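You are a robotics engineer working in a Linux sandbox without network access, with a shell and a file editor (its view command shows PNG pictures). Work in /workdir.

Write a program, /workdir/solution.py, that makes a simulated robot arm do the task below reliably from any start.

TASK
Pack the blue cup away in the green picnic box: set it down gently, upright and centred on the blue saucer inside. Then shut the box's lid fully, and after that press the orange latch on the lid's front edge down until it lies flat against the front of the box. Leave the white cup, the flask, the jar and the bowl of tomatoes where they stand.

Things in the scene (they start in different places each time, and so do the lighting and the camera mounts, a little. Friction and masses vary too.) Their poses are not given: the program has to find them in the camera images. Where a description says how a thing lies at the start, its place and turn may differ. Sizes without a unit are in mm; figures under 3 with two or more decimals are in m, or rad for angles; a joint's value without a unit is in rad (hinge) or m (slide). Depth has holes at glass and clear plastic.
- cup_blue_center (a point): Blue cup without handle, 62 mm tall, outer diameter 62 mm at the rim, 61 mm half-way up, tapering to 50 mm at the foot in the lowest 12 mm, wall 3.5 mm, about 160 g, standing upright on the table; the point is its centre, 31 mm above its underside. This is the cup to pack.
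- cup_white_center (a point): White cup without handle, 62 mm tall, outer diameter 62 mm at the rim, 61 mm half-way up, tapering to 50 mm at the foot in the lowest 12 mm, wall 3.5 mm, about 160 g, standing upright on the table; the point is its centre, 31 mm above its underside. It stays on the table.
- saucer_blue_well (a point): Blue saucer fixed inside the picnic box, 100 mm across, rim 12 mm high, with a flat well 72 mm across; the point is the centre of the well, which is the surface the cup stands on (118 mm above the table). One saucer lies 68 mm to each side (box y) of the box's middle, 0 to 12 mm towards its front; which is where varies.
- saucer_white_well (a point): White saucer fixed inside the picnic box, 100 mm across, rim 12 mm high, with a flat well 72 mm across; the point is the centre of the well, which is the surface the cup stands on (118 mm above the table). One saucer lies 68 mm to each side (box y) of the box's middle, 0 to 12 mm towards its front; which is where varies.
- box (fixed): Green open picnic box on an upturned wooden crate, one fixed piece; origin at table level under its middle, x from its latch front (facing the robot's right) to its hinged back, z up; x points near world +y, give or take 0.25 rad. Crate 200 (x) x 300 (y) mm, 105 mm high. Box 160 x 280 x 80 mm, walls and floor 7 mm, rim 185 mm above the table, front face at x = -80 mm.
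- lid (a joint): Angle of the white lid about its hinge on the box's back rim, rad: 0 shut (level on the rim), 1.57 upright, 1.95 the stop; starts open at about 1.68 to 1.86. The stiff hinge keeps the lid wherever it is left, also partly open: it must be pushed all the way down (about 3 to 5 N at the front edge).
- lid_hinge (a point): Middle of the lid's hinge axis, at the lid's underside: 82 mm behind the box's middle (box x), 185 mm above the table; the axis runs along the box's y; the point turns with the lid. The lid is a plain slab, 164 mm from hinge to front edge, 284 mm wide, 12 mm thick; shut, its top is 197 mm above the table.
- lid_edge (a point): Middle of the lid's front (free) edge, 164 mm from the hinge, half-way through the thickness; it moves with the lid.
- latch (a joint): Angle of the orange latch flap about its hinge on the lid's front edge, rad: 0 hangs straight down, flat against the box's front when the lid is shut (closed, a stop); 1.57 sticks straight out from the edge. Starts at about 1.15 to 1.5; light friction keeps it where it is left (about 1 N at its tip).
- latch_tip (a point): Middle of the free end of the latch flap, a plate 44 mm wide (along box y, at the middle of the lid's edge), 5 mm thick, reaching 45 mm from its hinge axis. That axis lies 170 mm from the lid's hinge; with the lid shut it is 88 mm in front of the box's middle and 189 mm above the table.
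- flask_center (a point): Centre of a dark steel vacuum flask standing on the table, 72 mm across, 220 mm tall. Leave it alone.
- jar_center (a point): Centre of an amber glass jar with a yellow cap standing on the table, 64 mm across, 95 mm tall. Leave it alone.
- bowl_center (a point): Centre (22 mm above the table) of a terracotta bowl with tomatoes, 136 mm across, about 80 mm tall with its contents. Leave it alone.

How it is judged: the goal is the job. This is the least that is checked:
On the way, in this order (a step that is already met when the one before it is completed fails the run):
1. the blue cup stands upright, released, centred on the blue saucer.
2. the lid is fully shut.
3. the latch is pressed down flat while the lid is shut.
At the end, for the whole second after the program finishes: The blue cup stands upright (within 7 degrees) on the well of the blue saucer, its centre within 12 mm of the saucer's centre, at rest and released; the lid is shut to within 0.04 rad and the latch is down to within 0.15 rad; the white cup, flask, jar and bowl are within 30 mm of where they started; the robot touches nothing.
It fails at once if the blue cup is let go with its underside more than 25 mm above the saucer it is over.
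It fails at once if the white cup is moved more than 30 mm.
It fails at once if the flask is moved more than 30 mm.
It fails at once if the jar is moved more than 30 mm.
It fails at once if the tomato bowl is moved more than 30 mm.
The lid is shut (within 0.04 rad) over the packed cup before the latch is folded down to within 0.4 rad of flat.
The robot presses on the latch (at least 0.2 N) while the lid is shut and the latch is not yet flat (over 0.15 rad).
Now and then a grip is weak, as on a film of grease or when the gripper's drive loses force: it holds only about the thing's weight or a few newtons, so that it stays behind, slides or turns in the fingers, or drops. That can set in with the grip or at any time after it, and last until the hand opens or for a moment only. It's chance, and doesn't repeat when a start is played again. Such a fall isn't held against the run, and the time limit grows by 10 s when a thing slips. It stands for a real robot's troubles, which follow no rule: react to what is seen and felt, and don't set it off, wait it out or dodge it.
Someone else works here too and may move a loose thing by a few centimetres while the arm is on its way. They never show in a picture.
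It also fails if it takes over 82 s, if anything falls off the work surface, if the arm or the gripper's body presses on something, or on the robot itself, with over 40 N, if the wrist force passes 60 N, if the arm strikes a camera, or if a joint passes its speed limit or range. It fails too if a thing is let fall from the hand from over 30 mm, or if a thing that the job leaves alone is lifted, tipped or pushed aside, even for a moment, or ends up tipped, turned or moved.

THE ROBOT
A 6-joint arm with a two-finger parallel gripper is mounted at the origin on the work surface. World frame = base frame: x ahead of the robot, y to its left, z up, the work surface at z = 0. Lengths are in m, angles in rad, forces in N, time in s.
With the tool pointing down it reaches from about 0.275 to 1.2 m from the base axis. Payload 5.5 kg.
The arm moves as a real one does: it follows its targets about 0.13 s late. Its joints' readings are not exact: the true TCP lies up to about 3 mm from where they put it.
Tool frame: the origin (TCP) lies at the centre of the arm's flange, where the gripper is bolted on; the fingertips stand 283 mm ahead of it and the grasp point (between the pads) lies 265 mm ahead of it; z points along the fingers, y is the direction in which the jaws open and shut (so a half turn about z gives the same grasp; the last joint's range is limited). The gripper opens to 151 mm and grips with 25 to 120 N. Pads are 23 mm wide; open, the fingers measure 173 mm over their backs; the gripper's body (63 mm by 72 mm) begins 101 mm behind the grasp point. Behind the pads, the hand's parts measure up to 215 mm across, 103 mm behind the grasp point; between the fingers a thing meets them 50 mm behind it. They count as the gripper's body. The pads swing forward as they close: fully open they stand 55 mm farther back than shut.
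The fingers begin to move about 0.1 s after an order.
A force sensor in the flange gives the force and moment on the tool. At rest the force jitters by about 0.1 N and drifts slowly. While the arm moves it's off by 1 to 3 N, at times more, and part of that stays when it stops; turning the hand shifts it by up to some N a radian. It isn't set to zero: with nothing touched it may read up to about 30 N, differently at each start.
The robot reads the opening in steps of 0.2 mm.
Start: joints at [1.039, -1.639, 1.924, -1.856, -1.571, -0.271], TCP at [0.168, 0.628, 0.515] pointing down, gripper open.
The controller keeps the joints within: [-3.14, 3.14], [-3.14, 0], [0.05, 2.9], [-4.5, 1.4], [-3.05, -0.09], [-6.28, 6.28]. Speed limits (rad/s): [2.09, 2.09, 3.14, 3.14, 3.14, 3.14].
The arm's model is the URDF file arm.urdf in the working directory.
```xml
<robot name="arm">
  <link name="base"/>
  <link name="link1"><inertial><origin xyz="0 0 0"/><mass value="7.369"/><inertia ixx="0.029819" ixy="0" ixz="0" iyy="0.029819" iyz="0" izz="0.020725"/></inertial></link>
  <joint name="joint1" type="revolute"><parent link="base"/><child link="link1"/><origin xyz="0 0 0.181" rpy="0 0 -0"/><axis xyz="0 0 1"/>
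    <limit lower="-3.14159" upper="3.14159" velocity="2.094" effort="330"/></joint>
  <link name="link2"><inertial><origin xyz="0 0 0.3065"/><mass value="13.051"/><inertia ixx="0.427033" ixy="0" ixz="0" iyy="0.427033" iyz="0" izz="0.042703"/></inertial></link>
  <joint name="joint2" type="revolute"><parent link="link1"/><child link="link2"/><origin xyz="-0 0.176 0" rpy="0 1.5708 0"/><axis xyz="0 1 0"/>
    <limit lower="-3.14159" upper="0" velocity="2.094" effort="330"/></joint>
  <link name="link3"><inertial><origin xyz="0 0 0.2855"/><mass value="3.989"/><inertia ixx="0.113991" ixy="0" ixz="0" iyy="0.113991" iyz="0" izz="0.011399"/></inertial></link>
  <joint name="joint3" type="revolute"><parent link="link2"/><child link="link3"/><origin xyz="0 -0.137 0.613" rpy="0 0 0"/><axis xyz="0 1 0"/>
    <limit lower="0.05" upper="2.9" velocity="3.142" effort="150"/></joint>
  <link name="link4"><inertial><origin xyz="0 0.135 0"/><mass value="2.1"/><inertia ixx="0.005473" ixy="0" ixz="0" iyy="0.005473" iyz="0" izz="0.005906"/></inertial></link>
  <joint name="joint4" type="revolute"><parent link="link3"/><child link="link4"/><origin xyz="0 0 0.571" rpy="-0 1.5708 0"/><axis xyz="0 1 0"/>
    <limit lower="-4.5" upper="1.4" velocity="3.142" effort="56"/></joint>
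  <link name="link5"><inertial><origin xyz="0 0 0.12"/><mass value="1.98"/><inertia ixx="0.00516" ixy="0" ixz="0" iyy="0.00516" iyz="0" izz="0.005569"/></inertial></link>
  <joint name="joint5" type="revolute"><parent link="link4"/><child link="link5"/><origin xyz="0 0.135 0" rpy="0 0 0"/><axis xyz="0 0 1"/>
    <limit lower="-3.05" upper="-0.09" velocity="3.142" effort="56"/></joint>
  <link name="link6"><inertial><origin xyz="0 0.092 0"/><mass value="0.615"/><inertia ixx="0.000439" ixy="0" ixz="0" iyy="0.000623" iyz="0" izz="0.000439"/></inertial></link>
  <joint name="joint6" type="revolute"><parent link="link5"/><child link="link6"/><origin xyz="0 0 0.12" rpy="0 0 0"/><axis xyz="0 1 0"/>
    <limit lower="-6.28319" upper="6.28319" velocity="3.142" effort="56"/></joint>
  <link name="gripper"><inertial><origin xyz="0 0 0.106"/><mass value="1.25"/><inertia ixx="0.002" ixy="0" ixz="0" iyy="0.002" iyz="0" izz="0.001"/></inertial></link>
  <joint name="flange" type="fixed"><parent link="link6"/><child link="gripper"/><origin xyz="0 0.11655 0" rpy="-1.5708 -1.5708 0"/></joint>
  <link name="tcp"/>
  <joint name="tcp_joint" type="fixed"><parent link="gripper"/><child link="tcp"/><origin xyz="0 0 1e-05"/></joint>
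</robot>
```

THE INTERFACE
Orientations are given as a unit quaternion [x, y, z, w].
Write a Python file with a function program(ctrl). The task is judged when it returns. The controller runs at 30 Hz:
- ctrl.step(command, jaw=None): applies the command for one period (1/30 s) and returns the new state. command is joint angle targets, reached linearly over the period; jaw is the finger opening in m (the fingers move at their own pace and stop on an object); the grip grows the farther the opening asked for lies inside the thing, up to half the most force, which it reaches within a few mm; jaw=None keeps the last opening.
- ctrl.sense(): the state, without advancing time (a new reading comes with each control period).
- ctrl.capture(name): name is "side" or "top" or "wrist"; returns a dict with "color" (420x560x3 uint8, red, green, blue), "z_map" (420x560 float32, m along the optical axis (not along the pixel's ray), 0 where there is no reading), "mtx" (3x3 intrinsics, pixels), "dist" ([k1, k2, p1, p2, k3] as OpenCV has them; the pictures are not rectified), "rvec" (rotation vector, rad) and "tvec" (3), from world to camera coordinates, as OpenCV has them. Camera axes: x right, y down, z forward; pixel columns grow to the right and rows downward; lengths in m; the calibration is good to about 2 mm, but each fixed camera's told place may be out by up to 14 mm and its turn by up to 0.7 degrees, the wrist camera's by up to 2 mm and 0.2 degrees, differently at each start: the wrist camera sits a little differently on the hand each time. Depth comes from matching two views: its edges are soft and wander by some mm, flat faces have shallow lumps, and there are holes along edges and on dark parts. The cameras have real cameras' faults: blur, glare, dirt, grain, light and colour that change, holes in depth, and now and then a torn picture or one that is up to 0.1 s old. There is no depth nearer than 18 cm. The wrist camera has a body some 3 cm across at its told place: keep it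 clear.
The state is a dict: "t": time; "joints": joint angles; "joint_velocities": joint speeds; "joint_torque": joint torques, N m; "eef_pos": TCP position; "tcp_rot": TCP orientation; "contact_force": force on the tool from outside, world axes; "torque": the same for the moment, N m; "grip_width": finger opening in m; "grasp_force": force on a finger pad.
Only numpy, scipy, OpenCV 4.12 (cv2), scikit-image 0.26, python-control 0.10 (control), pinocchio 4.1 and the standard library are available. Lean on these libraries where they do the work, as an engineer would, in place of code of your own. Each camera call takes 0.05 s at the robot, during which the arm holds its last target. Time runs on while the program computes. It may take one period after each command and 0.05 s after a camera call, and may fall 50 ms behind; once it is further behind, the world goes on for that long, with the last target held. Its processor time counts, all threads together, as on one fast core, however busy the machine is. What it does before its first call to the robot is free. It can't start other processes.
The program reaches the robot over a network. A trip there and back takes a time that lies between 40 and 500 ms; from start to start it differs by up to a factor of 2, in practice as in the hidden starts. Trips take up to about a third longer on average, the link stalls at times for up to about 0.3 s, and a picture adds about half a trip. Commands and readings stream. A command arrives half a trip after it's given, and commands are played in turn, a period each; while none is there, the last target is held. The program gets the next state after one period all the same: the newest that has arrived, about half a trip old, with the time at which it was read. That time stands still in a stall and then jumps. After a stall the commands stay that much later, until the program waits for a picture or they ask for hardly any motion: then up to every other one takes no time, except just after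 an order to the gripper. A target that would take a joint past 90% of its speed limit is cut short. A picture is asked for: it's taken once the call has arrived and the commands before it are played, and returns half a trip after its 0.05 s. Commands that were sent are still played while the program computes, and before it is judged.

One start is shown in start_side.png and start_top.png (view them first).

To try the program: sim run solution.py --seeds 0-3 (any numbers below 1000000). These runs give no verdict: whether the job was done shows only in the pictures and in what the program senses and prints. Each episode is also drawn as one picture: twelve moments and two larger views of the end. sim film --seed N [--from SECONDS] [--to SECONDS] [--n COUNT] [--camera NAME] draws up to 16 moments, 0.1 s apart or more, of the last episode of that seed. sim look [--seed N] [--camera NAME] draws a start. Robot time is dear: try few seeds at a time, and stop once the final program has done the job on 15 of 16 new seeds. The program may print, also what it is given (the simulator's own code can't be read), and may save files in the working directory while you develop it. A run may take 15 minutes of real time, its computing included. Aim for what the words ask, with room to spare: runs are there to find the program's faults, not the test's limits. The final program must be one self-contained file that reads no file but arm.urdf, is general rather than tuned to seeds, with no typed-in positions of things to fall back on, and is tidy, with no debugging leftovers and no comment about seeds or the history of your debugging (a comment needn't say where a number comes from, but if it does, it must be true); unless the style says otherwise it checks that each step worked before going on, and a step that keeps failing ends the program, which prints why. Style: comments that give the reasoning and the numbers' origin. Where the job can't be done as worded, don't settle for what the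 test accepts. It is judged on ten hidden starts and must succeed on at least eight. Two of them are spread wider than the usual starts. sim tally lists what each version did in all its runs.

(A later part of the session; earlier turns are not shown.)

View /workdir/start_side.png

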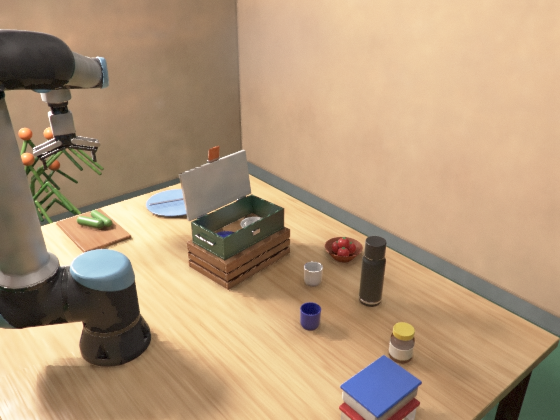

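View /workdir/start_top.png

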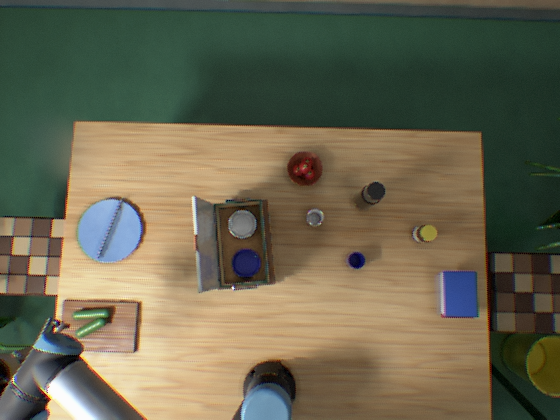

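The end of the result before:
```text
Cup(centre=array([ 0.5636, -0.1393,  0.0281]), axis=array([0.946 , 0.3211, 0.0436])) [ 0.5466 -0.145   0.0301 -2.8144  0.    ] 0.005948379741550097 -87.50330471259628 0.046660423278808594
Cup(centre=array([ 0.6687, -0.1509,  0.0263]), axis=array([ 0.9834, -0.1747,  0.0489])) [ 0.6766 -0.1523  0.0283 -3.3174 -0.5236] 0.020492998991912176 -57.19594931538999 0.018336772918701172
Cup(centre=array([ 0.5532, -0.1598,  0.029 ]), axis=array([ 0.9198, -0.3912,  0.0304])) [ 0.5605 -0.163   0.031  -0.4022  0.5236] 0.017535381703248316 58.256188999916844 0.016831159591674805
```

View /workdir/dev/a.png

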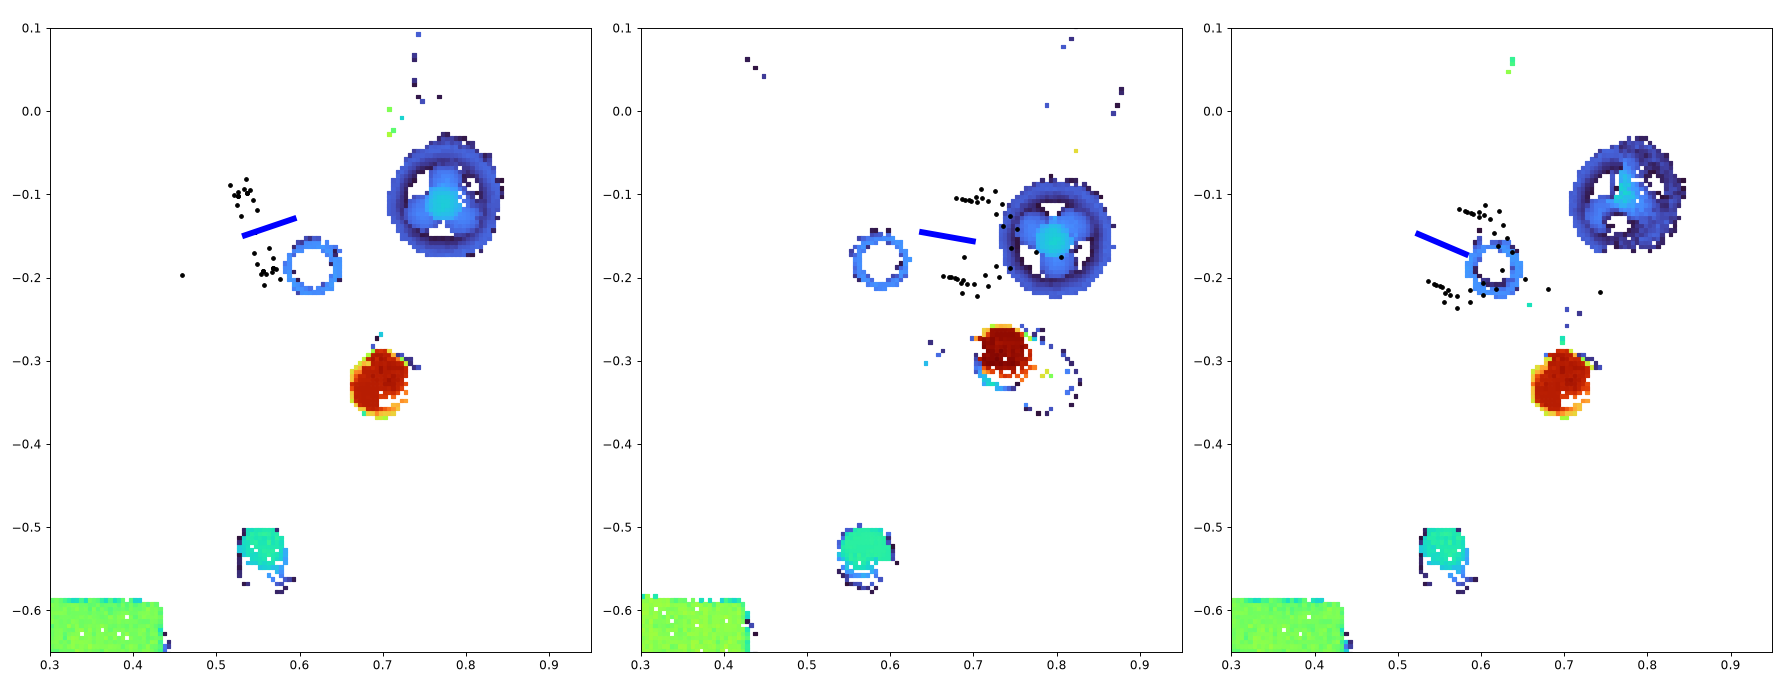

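```bash
cd /workdir; python3 - <<'E'
import sys;sys.path.insert(0,'dev');from ed import *
between('''        """New points replace''','''        columns = np.c_''','''        """Add what is seen, and forget the cells where bare table shows: things may have been moved."""
        points = points[(np.abs(points[:, :2]) < self.REACH - self.CELL).all(axis=1)]
        points = points[~box.covers(points, 0.015) & (points[:, 2] < 0.25)]   # the flask is 0.22 tall
        cells = ((points[:, :2] + self.REACH) / self.CELL).astype(int)
        self.heights[tuple(cells[points[:, 2] < 0.01].T)] = 0
        np.maximum.at(self.heights, tuple(cells.T), points[:, 2])
        # Patches under 2 cm^2 are stray points from soft edges, not things.
        labels, _ = ndimage.label(self.heights > 0.02, np.ones((3, 3)))
        cells = np.argwhere((labels > 0) & (np.bincount(labels.ravel())[labels] >= 8))
''')
save()
E
OMP_NUM_THREADS=1 python3 dev/t5.py
(cat dev/drop.py; echo "COND=lambda p:p[2]>0.27 and p[1]>0.03") > dev/x.py; python3 dev/mk.py dev/x.py; sim run dev/rec.py --seeds 4,2,0
```

```text
Cup(centre=array([ 0.5636, -0.1393,  0.0281]), axis=array([0.946 , 0.3211, 0.0436])) [ 0.5466 -0.145   0.0301 -2.8144  0.    ] 0.005948379741550097 -87.50330471259628 0.045720815658569336
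Cup(centre=array([ 0.6687, -0.1509,  0.0263]), axis=array([ 0.9834, -0.1747,  0.0489])) [ 0.6766 -0.1523  0.0283 -3.3174 -0.5236] 0.020492998991912176 -57.19594931538999 0.017133235931396484
Cup(centre=array([ 0.5532, -0.1598,  0.029 ]), axis=array([ 0.9198, -0.3912,  0.0304])) [ 0.5605 -0.163   0.031  -0.4022  0.7854] 0.008706544278381627 43.25618899991684 0.013875007629394531
seed 4: ran (46.86 s, 0.25 s of it while the program computed)
  peaks (forces smoothed over 0.04 s; joint_speed as a share of its limit): {'wrist_N': 17.57, 'joint_speed': 0.64}
  printed:
    /workdir/dev/r_22553806.pkl
      4.3 s  box at 0.626, 0.085, blue saucer at [0.691 0.061 0.115]
    inject drop 14.6583 [0.67471734 0.03150114 0.28480775]
     15.7 s  the cup has slipped out of the fingers
     30.3 s  cup stands 0.7 mm from the saucer's centre, leaning 0.5 degrees
     38.3 s  lid at -0.015 rad
     45.4 s  latch at 0.026 rad, lid at -0.015 rad
     45.4 s  done
seed 2: ran (81.64 s, 0.53 s of it while the program computed)
  peaks (forces smoothed over 0.04 s; joint_speed as a share of its limit): {'wrist_N': 16.68, 'joint_speed': 0.67}; upsets: ['cup_blue was moved 19 mm at 6.9 s']
  printed:
    /workdir/dev/r_22553639.pkl
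      4.0 s  box at 0.620, 0.171, blue saucer at [0.553 0.183 0.119]
      7.5 s  the cup has moved
    inject drop 14.0583 [0.52602376 0.04291929 0.28505259]
     14.8 s  the cup has slipped out of the fingers
     21.8 s  the cup can't go on the saucer as it is held; taking it to the table
     39.5 s  the cup can't go on the saucer as it is held; taking it to the table
     65.0 s  cup stands 0.3 mm from the saucer's centre, leaning 0.5 degrees
     73.7 s  lid at -0.012 rad
     80.1 s  latch at -0.022 rad, lid at -0.013 rad
     80.1 s  done
seed 0: ran (44.63 s, 0.22 s of it while the program computed)
  peaks (forces smoothed over 0.04 s; joint_speed as a share of its limit): {'wrist_N': 17.99, 'joint_speed': 0.66}
  printed:
    /workdir/dev/r_22553708.pkl
      3.9 s  box at 0.563, 0.099, blue saucer at [0.629 0.079 0.118]
    inject drop 12.8167 [0.61194245 0.0373571  0.28511874]
     13.8 s  the cup has slipped out of the fingers
     27.9 s  cup stands 0.6 mm from the saucer's centre, leaning 0.7 degrees
     36.8 s  lid at -0.014 rad
     43.2 s  latch at 0.005 rad, lid at -0.014 rad
     43.2 s  done
seed 0 drawn, picture: /workdir/pics/film_15_0.png
seed 2 drawn, picture: /workdir/pics/film_15_2.png
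seed 4 drawn, picture: /workdir/pics/film_15_4.png
3 run
```

```bash
cd /workdir; python3 dev/v3.py dev/r_22553639.pkl; sim tally | tail -4
```

View /workdir/dev/b.png

View /workdir/dev/a.png

```text
version 5, dev/rec.py: 1 runs, on seeds 3; peak wrist force 15 N, highest fall 201 mm, largest shift of a thing to be left alone 0 mm
version 6, dev/rec.py: 2 runs, on seeds 3-4; peak wrist force 17 N, highest fall 201 mm, largest shift of a thing to be left alone 1 mm
version 7, dev/rec.py: 3 runs, on seeds 0,2,4; peak wrist force 18 N, highest fall 91 mm, largest shift of a thing to be left alone 0 mm
The program as it stands hasn't run.
```

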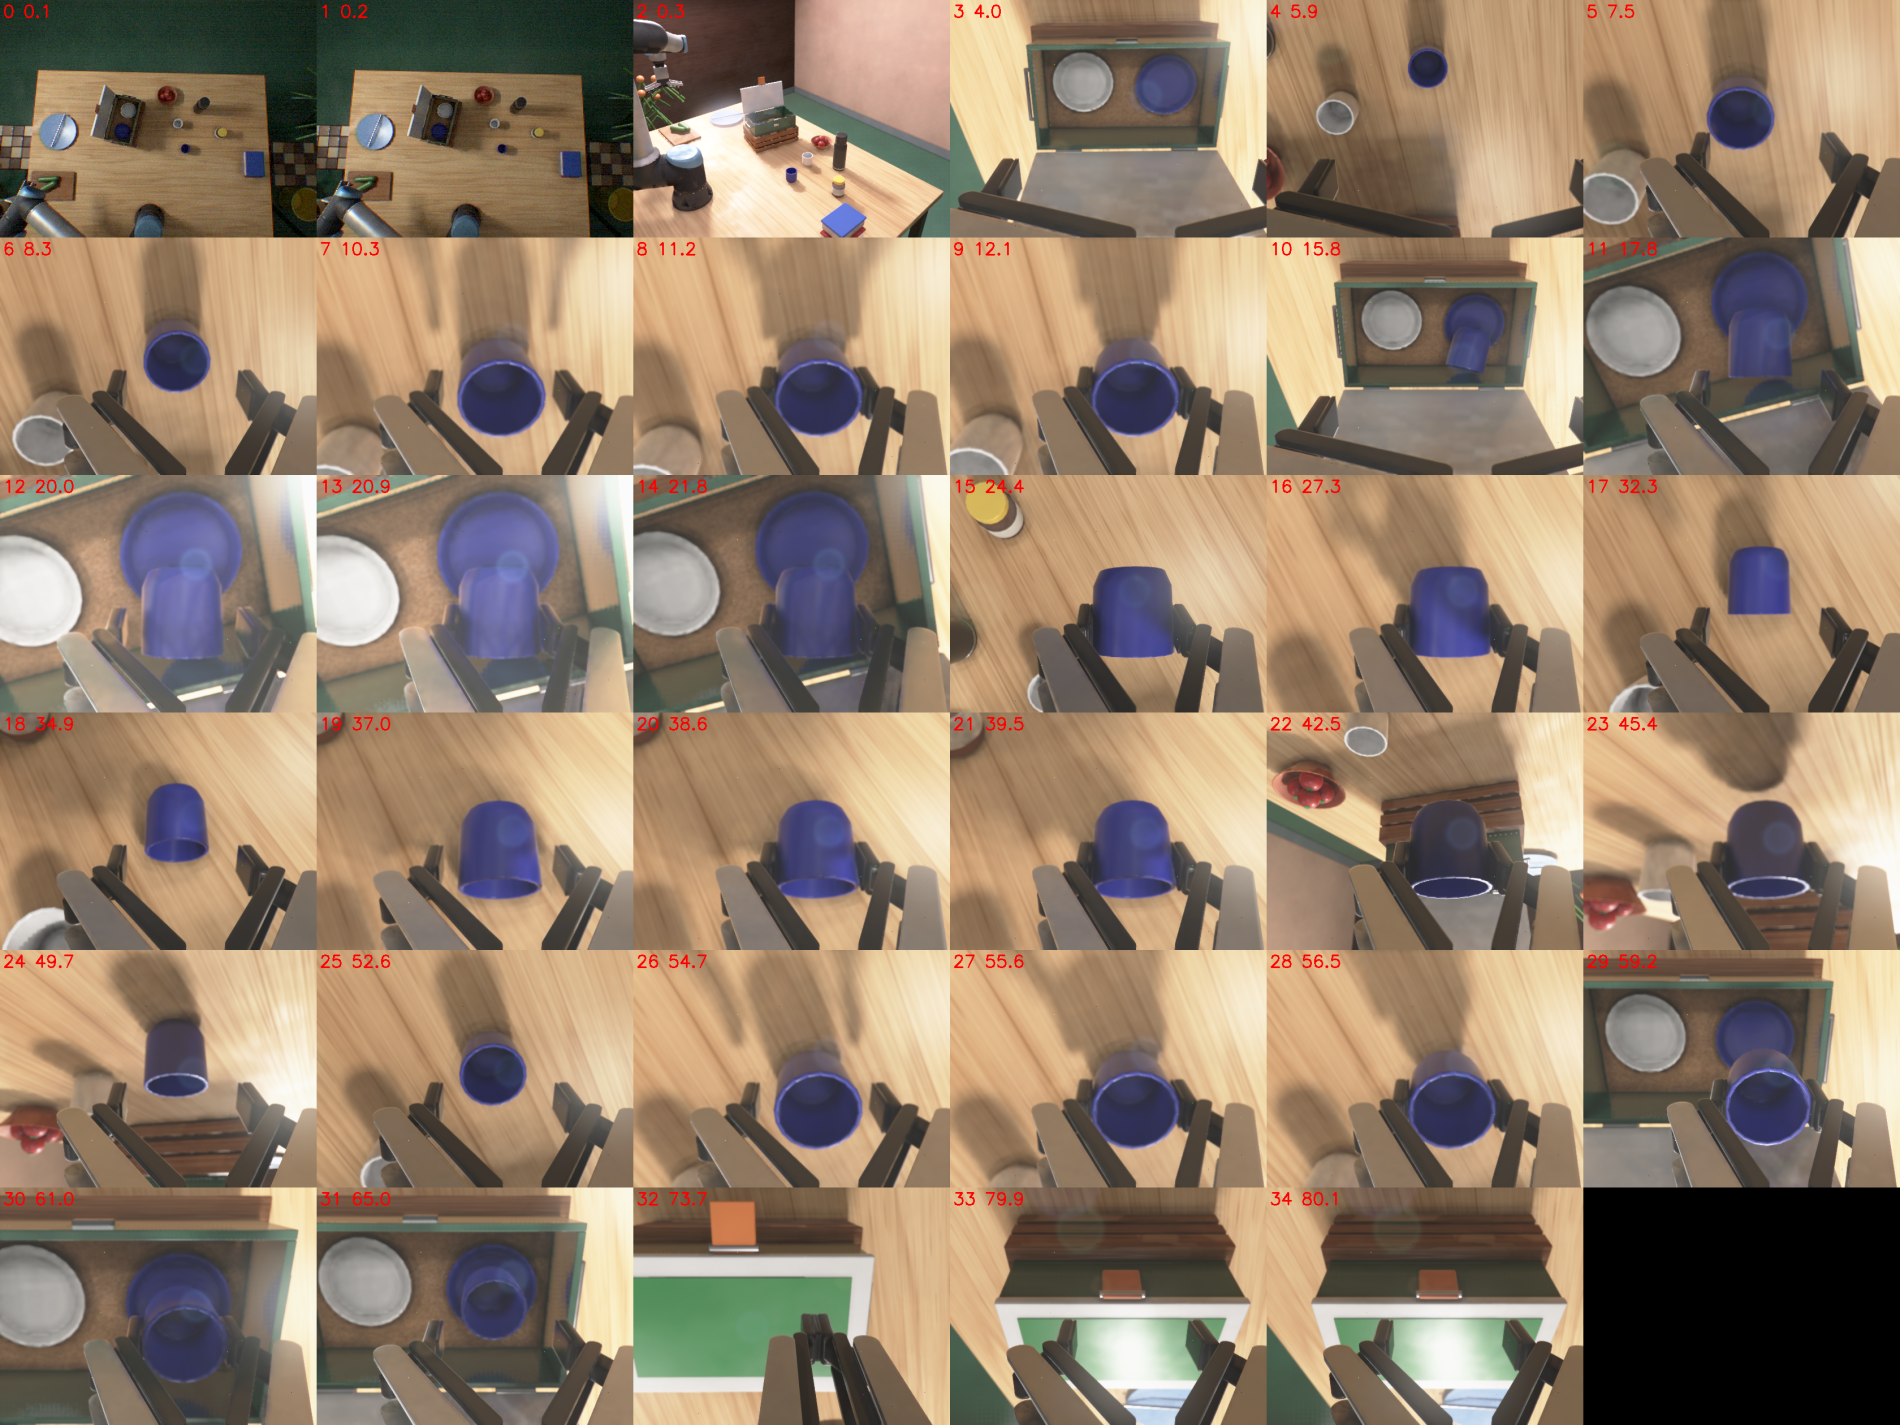

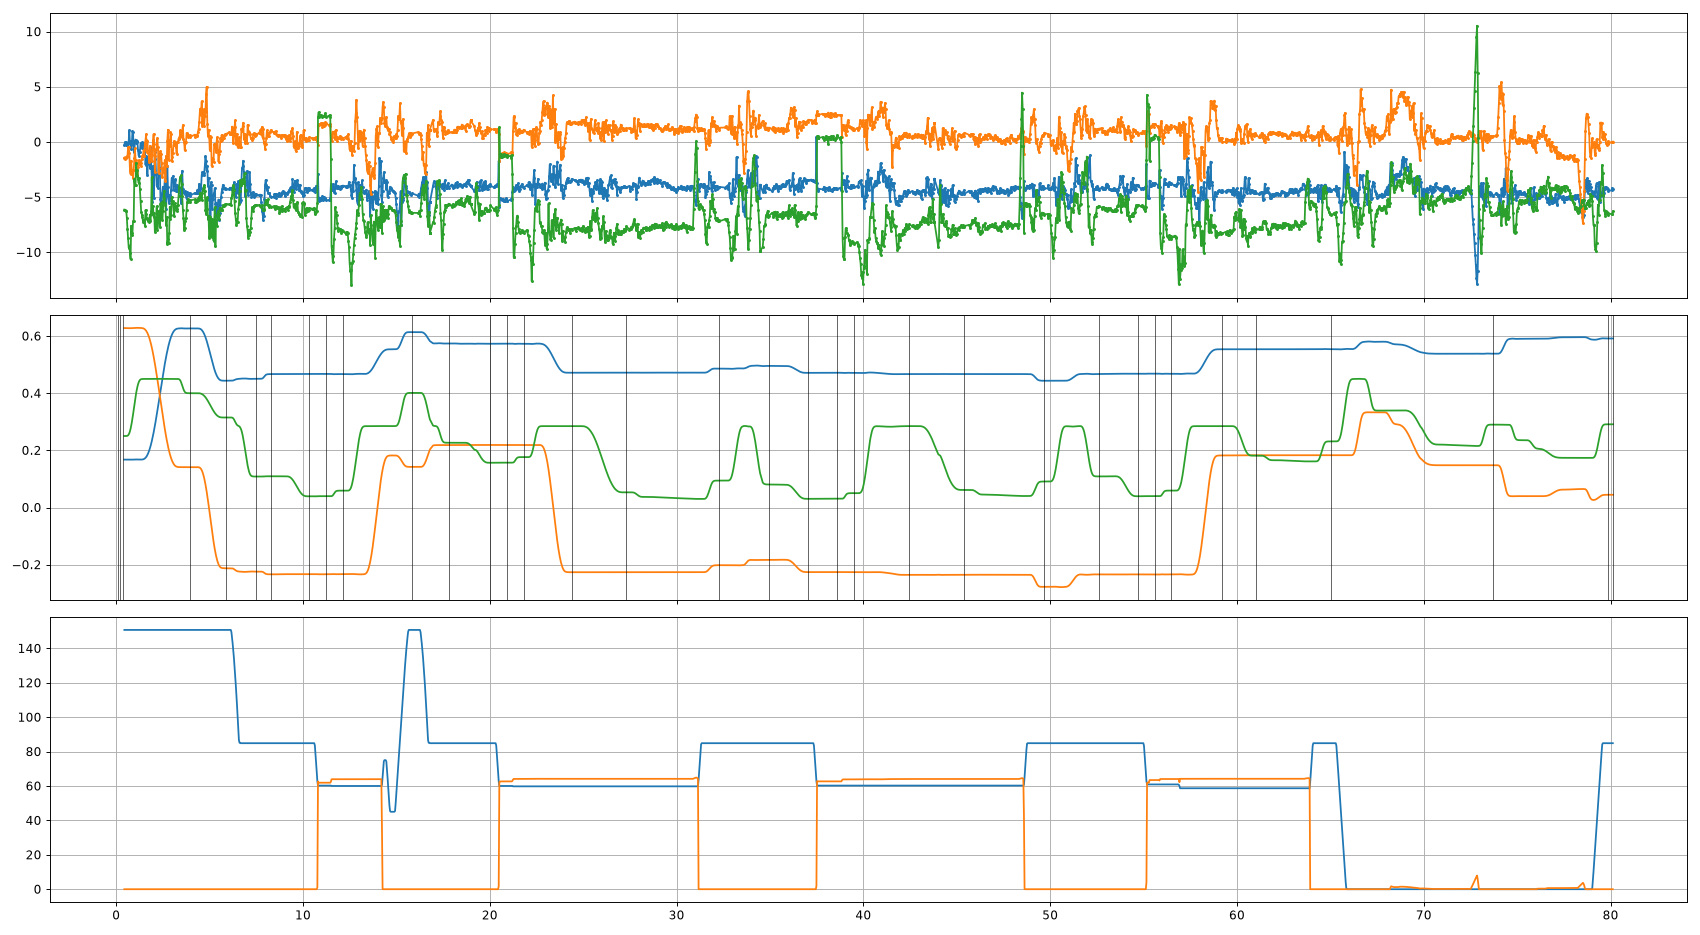

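```bash
cd /workdir; awk 'length>110{print FILENAME": "FNR": "length}' solution.py; python3 -m pyflakes solution.py 2>&1 | head; wc -l solution.py; sed -n '/^class Job/,$p' solution.py
```

```text
solution.py: 794: 111
solution.py: 813: 111
solution.py: 961: 113
solution.py: 1014: 111
solution.py: 1115: 111
1143 solution.py
class Job:
    STAND_OFF = 0.070        # before a grasp the fingertips wait about 30 mm from the cup
    LOOKOUT = (-0.030, 0.0, 0.400)   # box frame: the camera sees the whole floor, and the front too
    MIN_CLEARANCE = 0.002
    YAWS = np.radians(np.arange(-180, 180, 15))

    def __init__(self, ctrl):
        self.arm = Arm(ctrl)
        self.cameras = Cameras(self.arm)
        self.obstacles = HeightMap()
        self.home = self.arm.pose.copy()
        self.box = None
        self.saucer = None
        self.cup_hint = None       # where to look for the cup first
        self.table_spot = None     # where the cup last was on the table: a place known to be free
        self.failed_grasps = []    # not to be tried again while there are others

    def report(self, message):
        print(f"{self.arm.state['t']:5.1f} s  {message}")

    def observe(self, measure, *args):
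        """Measure in a wrist picture; a torn or stale picture gets two more tries."""
        for _ in range(3):
            result = measure(self.cameras.wrist(), *args)
            if result is not None:
                return result
        return None

    # ----- moving about

    def clearance(self, pose, opening=JAW_AROUND_CUP):
        """The least gap that hand and forearm leave to the table, the box, other things and each other."""
        links = self.arm.link_centres(pose)
        if links is None:
            return -1.0
        spheres = hand_spheres(opening)
        hand = spheres[:, :3] @ hand_rotation(pose).T + pose[:3]
        centres, radii = np.vstack([hand, links]), np.r_[spheres[:, 3], np.full(len(links), LINK_RADIUS)]
        gaps = np.min([self.box.distance(centres), self.obstacles.distance(centres),
                       centres[:, 2] - self.box.z], axis=0) - radii
        to_forearm = cdist(hand, links[:4]).min(axis=1) - spheres[:, 3] - LINK_RADIUS
        return min(gaps.min(), to_forearm.min())

    def best_pose(self, candidates):
        """Of (pose, cost) pairs, the one with the best mix of low cost and room for the hand.

        Room counts up to 25 mm, at the pose and on the way in, and is worth 1 per 25 mm.
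        """
        best, best_score = None, -np.inf
        for pose, cost in sorted(candidates, key=lambda candidate: candidate[1]):
            if 1 - cost <= best_score:
                break
            room = min(self.clearance(backed_off(pose, back)) for back in (0, self.STAND_OFF))
            score = min(room / 0.025, 1) - cost
            if room > self.MIN_CLEARANCE and score > best_score:
                best, best_score = pose, score
        return best

    def travel(self, goal, opening=None):
        """Go up, across (above the lid if it is in the way) and down; the jaws change once up."""
        widest = max(opening or 0.0, JAW_AROUND_CUP, self.arm.state["grip_width"])
        for height in (CARRY_HEIGHT, OVER_LID):
            start, end = self.arm.pose.copy(), goal.copy()
            start[2], end[2] = max(start[2], height), max(end[2], height)
            if min(self.clearance(pose, widest) for pose in np.linspace(start, end, 10)) > 0.015:
                break
        self.arm.move(start)
        if opening is not None:
            self.arm.jaw(opening, wait=False)
        self.arm.move(end)
        self.arm.move(goal)

    def heading(self, yaw):
        """Yaws stay within half a turn of the one used at the box, so the last joint can't wind up."""
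        return wrap(yaw, self.box.yaw - np.pi)

    def turning_cost(self, yaw):
        return 0.1 * abs(yaw - self.arm.pose[3])

    # ----- finding things

    def survey(self):
        """Find the box, the blue saucer and, roughly, the blue cup and the obstacles."""
        for _ in range(4):
            top = self.cameras.fixed("top")
            rough = rough_box(top)
            if rough is not None:
                break
        else:
            raise Failure("the box isn't to be seen from overhead")
        spots = self.spots_from_afar(rough)

        self.arm.move(np.r_[self.arm.pose[:2], OVER_LID, self.arm.pose[3:]])
        self.arm.move(rough.hand_pose(np.r_[self.LOOKOUT[:2], OVER_LID]), speed=0.8)
        self.box = rough
        for _ in range(4):
            self.arm.move(self.box.hand_pose(self.LOOKOUT))
            view = self.cameras.wrist()
            box = measure_box(view, self.box)
            if box is not None:
                self.box, self.saucer = box, measure_saucer(view, box)
                if self.saucer is not None:
                    break
        else:
            raise Failure("the wrist camera can't make out the box and its blue saucer")
        self.report(f"box at {box.x:.3f}, {box.y:.3f}, blue saucer at {np.round(self.saucer, 3)}")

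        # The box, seen by both cameras, shows how far the overhead camera is out.
        correction = np.array([box.x - rough.x, box.y - rough.y, 0.0])
        self.cup_hint = spots[0] + correction if spots else box.world((-0.3, 0, 0))
        top.discard(top.valid & (top.points[..., 2] > 0.25), 3)      # the arm and the lid
        self.obstacles.update(top.points[top.valid] + correction, box, self.cup_hint, 0.055)

    def spots_from_afar(self, box):
        """Where the fixed cameras see something like the cup on the table, the likeliest first."""
        spots = [spot for name in ("top", "side") for spot in blue_spots(self.cameras.fixed(name), box, False)]
        places = []
        for _, place in sorted(spots, key=lambda spot: -spot[0]):
            if all(np.linalg.norm(place - other) > 0.08 for other in places):
                places.append(place)
        return places

    def cup_in_view(self, view, expected=None):
        """The cup in a wrist view; what else the view shows goes into the height map."""
        guesses = [] if expected is None else [expected]
        for _, spot in blue_spots(view, self.box, True)[:2]:
            ground = self.box.z + (WELL if self.box.covers(spot) else 0.0)
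            guesses.append(Cup(np.r_[spot[:2], ground + CUP_HALF_HEIGHT], UP))
        for guess in guesses:
            cup = measure_cup(view, self.box, guess)
            if cup is not None:
                own = view.valid & (np.linalg.norm(view.points - cup.centre, axis=2) < 0.050)
                own[own] = cup.misfit(view.points[own], view.eye) < 0.003
                view.discard(own, 4)
                self.obstacles.update(view.points[::2, ::2][view.valid[::2, ::2]], self.box, cup.centre, 0.036)
                return cup
        return None

    def look_for_cup(self, place):
        """Look down on a place on the table, or into the box if the place is in it."""
        if self.box.covers(place):
            pose = self.box.hand_pose(self.LOOKOUT)
        else:
            pose = np.r_[place[:2], CARRY_HEIGHT + 0.03, self.box.yaw - np.pi, 0.0]
        self.travel(pose, JAW_WIDE)
        return self.observe(self.cup_in_view)

    def search_places(self):
        """Where the cup should be, where the fixed cameras see it, the box, and what the arm hid."""
        yield self.cup_hint
        yield from self.spots_from_afar(self.box)[:1]
        if not self.box.covers(self.cup_hint):
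            yield self.saucer
        self.travel(np.r_[self.home[:2], OVER_LID, self.arm.pose[3:]], JAW_WIDE)
        self.arm.settle()
        yield from self.spots_from_afar(self.box)[:3]

    def find_cup(self):
        for place in self.search_places():
            cup = self.look_for_cup(place)
            if cup is not None:
                return cup
        raise Failure("the blue cup isn't to be found")

    # ----- the cup

    def plan_grasp(self, cup):
        """Grip across the cup, from as nearly in front of its mouth as there is room for."""
        tilts = np.radians(np.arange(-45, 46, 15))
        places = [GRIP_ABOVE_CENTRE]
        if cup.lean() < np.radians(12):
            yaws, tilts = self.box.yaw + self.YAWS, [0.0]
        elif cup.lean() > np.radians(168):
            yaws, tilts, places = self.box.yaw + self.YAWS[::2], tilts[::3], [-GRIP_ABOVE_CENTRE]
        else:
            # A fallen cup often stops against something, so either end may have to do.
            yaws = np.arctan2(cup.axis[1], cup.axis[0]) + np.array([0, np.pi])
            places = [GRIP_ABOVE_CENTRE, -0.006, -0.018, 0.020]

        candidates = []
        for yaw, tilt, place in product(self.heading(yaws), tilts, places):
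            pose = np.r_[cup.centre + place * cup.axis, yaw, tilt]
            pose[2] = max(pose[2], cup.centre[2] + 0.002)      # fingertips clear of the ground
            failures = sum(close(pose, failed, 0.010, 0.1) for failed in self.failed_grasps)
            candidates.append((pose, self.turning_cost(yaw) + 2 * abs(cup.in_hand(pose).turn())
                               + 20 * abs(place - places[0]) + failures))
        pose = self.best_pose(candidates)
        if pose is None:
            raise Failure("there is no room for the fingers around the blue cup")
        return pose

    def approach(self, cup):
        """Stop just short of the cup. Returns it as seen from there and the grasp, or None."""
        self.arm.jaw(JAW_AROUND_CUP, wait=False)
        # Someone may move the cup while the arm is on its way, and a fallen cup may still roll.
        for _ in range(4):
            grasp = self.plan_grasp(cup)
            before = backed_off(grasp, self.STAND_OFF)
            if close(before, self.arm.pose, 0.06, 0.3):
                self.arm.move(before)
            else:
                self.travel(before)
            planned, cup = cup, self.observe(self.cup_in_view, cup)
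            if cup is None:
                break
            self.cup_hint = cup.centre
            if np.linalg.norm(cup.centre - planned.centre) < 0.006 and cup.axis @ planned.axis > 0.99:
                return cup, shifted(grasp, cup.centre - planned.centre)
            self.report("the cup has moved")
        self.failed_grasps.append(grasp)
        return None

    def pick(self, cup, grasp):
        """Grip the cup. Returns its pose in the hand frame, or None with the hand open and clear."""
        arm = self.arm
        arm.move(backed_off(grasp, self.STAND_OFF))
        arm.tare()
        if arm.move(grasp, speed=0.12, force_limit=10):
            seen = self.observe(measure_cup, self.box, cup)
            if seen is not None and np.linalg.norm(seen.centre - cup.centre) < 0.005:
                arm.jaw(JAW_GRIP)
                held = self.observe(measure_cup, self.box, seen) if self.holding() else None
                if held is not None and self.grip_is_firm():
                    if not self.box.covers(cup.centre):
                        self.table_spot = np.r_[cup.centre[:2], self.box.z]
                        if held.lean() < np.radians(6):     # the fit's noise: it stands on the table
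                            held.axis = UP
                    return held.in_hand(arm.pose)
        self.report("no good grip on the cup; trying again")
        self.failed_grasps.append(grasp)
        self.let_go()
        return None

    def grip_is_firm(self):
        """A sound grip reads about 60 N."""
        return self.arm.state["grasp_force"] > 20

    def holding(self):
        """With nothing between them the fingers close on to JAW_GRIP; the cup's foot is 50 mm wide."""
        return self.arm.state["grip_width"] > JAW_GRIP + 0.003

    def let_go(self):
        self.arm.jaw(JAW_AROUND_CUP)
        self.arm.move(backed_off(self.arm.pose, self.STAND_OFF), speed=0.25)

    def check_hold(self, held):
        """The cup's pose in the hand as it is now."""
        self.arm.settle()
        if self.holding():
            seen = self.observe(measure_cup, self.box, held.in_world(self.arm.pose))
            if self.holding():
                if seen is None:
                    return held
                seen = seen.in_hand(self.arm.pose)
                # The fitted axis was seen to scatter by up to 2 degrees; a small turn is only noise.
                return Cup(seen.centre, held.axis) if seen.axis @ held.axis > np.cos(np.radians(3)) else seen
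        raise CupLost

    @staticmethod
    def resting_pose(held, spot, yaw):
        """The hand pose that rests the cup on `spot`: upright if it can, else a quarter turn nearer."""
        turn = held.turn()
        quarters = np.ceil(max(abs(turn) - MAX_TILT, 0) / (np.pi / 2))
        pose = np.r_[spot + CUP_HALF_HEIGHT * UP, yaw, np.sign(turn) * quarters * np.pi / 2 - turn]
        return shifted(pose, -hand_rotation(pose) @ held.centre)

    def plan_on_saucer(self, held):
        """A hand pose and the saucer's well; None if the cup can't be stood there as it is held."""
        if abs(held.turn()) > MAX_TILT:
            return None
        pose = self.best_pose([(self.resting_pose(held, self.saucer, self.box.yaw - np.pi + turn), abs(turn))
                               for turn in self.YAWS])
        return None if pose is None else (pose, self.saucer)

    def plan_on_table(self, held):
        """A hand pose and a spot near the cup's last one on the table, with room for any new grip."""
        self.report("the cup can't go on the saucer as it is held; taking it to the table")
        grid = np.arange(-0.20, 0.201, 0.05)
        spots = self.table_spot + np.array([(x, y, 0.0) for x in grid for y in grid])
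        spots = spots[np.linalg.norm(spots[:, :2], axis=1) > 0.40]       # well within the arm's reach
        centres = spots + CUP_HALF_HEIGHT * UP
        room = np.minimum(self.obstacles.distance(centres), self.box.distance(centres))
        spots = spots[np.argsort(0.1 * np.linalg.norm(spots - self.table_spot, axis=1) - np.minimum(room, 0.12))]
        for spot in spots[:4]:
            pose = self.best_pose([(self.resting_pose(held, spot, yaw), self.turning_cost(yaw))
                                   for yaw in self.heading(self.arm.pose[3] + self.YAWS[::2])])
            if pose is not None:
                return pose, spot
        raise Failure("there is no room to set the cup down for a new grip")

    def can_rest(self, held, spot):
        """Whether the cup can go straight down to `spot`, with a small change of tilt at most."""
        rest = self.resting_pose(held, spot, self.arm.pose[3])
        return abs(rest[4] - self.arm.pose[4]) < 0.25 and self.clearance(rest) > self.MIN_CLEARANCE

    def set_down(self, held, spot):
        """From just above `spot`: feel for the surface, and only then let go."""
        arm = self.arm
        rest = self.resting_pose(held, spot, arm.pose[3])
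        # The last 4 mm, which the measurements can't vouch for, are felt. In a weak grip the cup
        # just slides up the pads, so 6 mm below where the surface should be counts as down too.
        if not arm.move(shifted(rest, 0.004 * UP), speed=0.06, force_limit=8):
            arm.move(shifted(arm.pose, 0.002 * UP))
        arm.tare()
        arm.press(-UP, arm.pose[2] - rest[2] + 0.006, 2.5)
        if not self.holding():
            raise CupLost
        if arm.pose[2] - rest[2] > 0.008:
            # Stopped early: either the cup has slid down in the fingers or it rests on something.
            if arm.pose[2] - self.resting_pose(self.check_hold(held), spot, rest[3])[2] > 0.015:
                raise Failure("something is in the way under the cup")
        self.let_go()

    def deliver(self, held):
        """Take the gripped cup to the saucer, or to the table if it needs a new grip first."""
        arm = self.arm
        from_table = not self.box.covers(arm.pose[:3])
        arm.move(shifted(arm.pose, 0.020 * UP), speed=0.15)
        gripped, held = held, self.check_hold(held)
        slid = np.linalg.norm(held.centre - gripped.centre) > 0.004
        if (slid or not self.grip_is_firm()) and from_table and self.can_rest(held, self.table_spot):
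            self.report("the grip is weak; setting the cup back for a new one")
            arm.tare()
            self.set_down(held, self.table_spot)
            return
        # The cup may slide or turn at any time, so it is measured again above the spot and once
        # more 20 mm from the surface; if the hand no longer fits in, the place is chosen anew.
        for _ in range(4):
            pose, spot = self.plan_on_saucer(held) or self.plan_on_table(held)
            self.cup_hint = spot
            self.travel(np.r_[pose[:2], CARRY_HEIGHT, pose[3:]])
            held = self.check_hold(held)
            if not self.can_rest(held, spot):
                continue
            arm.tare()
            if not arm.move(shifted(self.resting_pose(held, spot, pose[3]), 0.020 * UP), 0.20, force_limit=10):
                arm.move(shifted(arm.pose, 0.010 * UP))
            held = self.check_hold(held)
            if self.can_rest(held, spot):
                self.set_down(held, spot)
                return
        raise Failure("the cup keeps turning in the fingers")

    def seated(self, cup):
        """Well inside the 12 mm and 7 degrees that count as centred and upright."""
        offset = cup.centre - CUP_HALF_HEIGHT * UP - self.saucer
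        return np.linalg.norm(offset[:2]) < 0.006 and abs(offset[2]) < 0.005 and cup.lean() < np.radians(5)

    def pack_cup(self):
        cup = self.find_cup()
        self.table_spot = np.r_[cup.centre[:2], self.box.z]
        for _ in range(6):
            self.cup_hint = cup.centre
            approached = self.approach(cup)
            held = approached and self.pick(*approached)
            try:
                if held is not None:
                    self.deliver(held)
                cup = self.observe(self.cup_in_view) or self.find_cup()
            except CupLost:
                self.report("the cup has slipped out of the fingers")
                cup = self.find_cup()
            if self.seated(cup):
                off = np.linalg.norm((cup.centre - self.saucer)[:2])
                self.report(f"cup stands {1000 * off:.1f} mm from the saucer's centre, "
                            f"leaning {np.degrees(cup.lean()):.1f} degrees")
                return
        raise Failure("the cup still isn't on its saucer after six tries")

    # ----- lid and latch

    def pusher_pose(self, corner, side, tilt):
        """The pose that puts an edge of the shut fingertips on `corner` (box frame).

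        `side` is +1 for the edge on the camera's side, -1 for the other.
        """
        pose = self.box.hand_pose(corner, tilt)
        return shifted(pose, -hand_rotation(pose) @ (side * PAD_HALF_WIDTH, 0, FINGERTIP))

    def inspect_front(self):
        """Lid and latch angles, seen from in front and above."""
        self.arm.move(self.box.hand_pose((-0.130, 0.0, 0.290), 0.35))
        return self.observe(measure_lid, self.box), self.observe(measure_latch, self.box)

    def shut_lid(self):
        arm, box = self.arm, self.box
        # Push 135 mm from the hinge: a long lever, and yet the open lid's edge meets the pads, not
        # the links. Push 75 mm aside, on the side nearer the robot, so that nothing meets the latch.
        radius, aside = 0.135, 0.075

        def on_lid(angle):
            return self.pusher_pose(HINGE + rot_y(angle) @ (-radius, aside, LID_THICKNESS), +1, 0.0)

        for _ in range(3):
            arm.jaw(0.0, wait=False)
            first = min(box.lid + 0.2, np.pi / 2)
            # A lid that leans back is first swept upright, from 20 mm behind its top edge.
            behind = max(-LID_LENGTH * np.cos(box.lid), 0) + 0.020 if box.lid > 1.3 else 0.0
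            start = shifted(on_lid(first), behind * rot_z(box.yaw)[:, 0])
            for pose in (arm.pose, start):
                arm.move(np.r_[pose[:2], OVER_LID, pose[3:]])
            arm.move(start, speed=0.4)
            arm.tare()
            # The hinge takes up to 6 N here. The arc stops 4 mm short and the rest is felt.
            felt_shut = False
            if (arm.move(on_lid(first), speed=0.15, force_limit=25)
                    and arm.follow([on_lid(angle) for angle in np.linspace(first, 0.03, 24)], 0.18, 25)):
                arm.settle()
                felt_shut = arm.press(-UP, 0.012, 11.0)
            arm.move(np.r_[arm.pose[:2], max(arm.pose[2] + 0.03, 0.290), arm.pose[3:]], speed=0.3)
            angle = self.observe(measure_lid, box)
            if angle is not None:
                box.lid = angle
                self.report(f"lid at {angle:.3f} rad")
            # Glare on the lid can blank out its depth; then the stop that was felt has to do.
            if felt_shut if angle is None else angle < 0.02:
                box.lid = 0.0
                return
        raise Failure("the lid won't shut")

    def press_latch(self):
        arm, box = self.arm, self.box
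        inwards = rot_z(box.yaw)[:, 0]
        # The hand leans 20 degrees away from the box, so that only the fingertips' edge touches.
        # That edge rides round the latch's hinge, two thirds of the way out along the flap.
        tilt, radius = 0.35, 0.030

        def on_latch(angle):
            return self.pusher_pose(LATCH_AXIS + rot_y(angle) @ (-LATCH_THICKNESS / 2, 0, -radius), -1, tilt)

        above = shifted(on_latch(np.pi / 2), 0.030 * UP)
        for _ in range(3):
            arm.move(np.r_[above[:2], arm.pose[2], above[3:]])
            arm.move(above, speed=0.3)
            arm.tare()
            if (arm.move(on_latch(np.pi / 2), speed=0.10, force_limit=15)
                    and arm.follow([on_latch(angle) for angle in np.linspace(np.pi / 2, 0.13, 16)], 0.06, 15)):
                arm.settle()
                arm.press(inwards, 0.012, 5.0)
            # Straight back before rising: rubbing upwards on the latch could lift the lid.
            arm.move(shifted(arm.pose, -0.040 * inwards), speed=0.2)
            arm.jaw(JAW_AROUND_CUP, wait=False)
            lid, latch = self.inspect_front()
            if lid is None or latch is None:
                raise Failure("the wrist camera can't make out the lid and its latch")
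            self.report(f"latch at {latch:.3f} rad, lid at {lid:.3f} rad")
            if lid > 0.03:
                box.lid = lid
                self.shut_lid()
            elif latch < 0.10:
                return
            arm.jaw(0.0)
        raise Failure("the latch won't lie flat")


def program(ctrl):
    job = Job(ctrl)
    try:
        job.survey()
        job.pack_cup()
        job.shut_lid()
        job.press_latch()
        job.report("done")
    except Failure as failure:
        job.report(f"stopped: {failure}")
```

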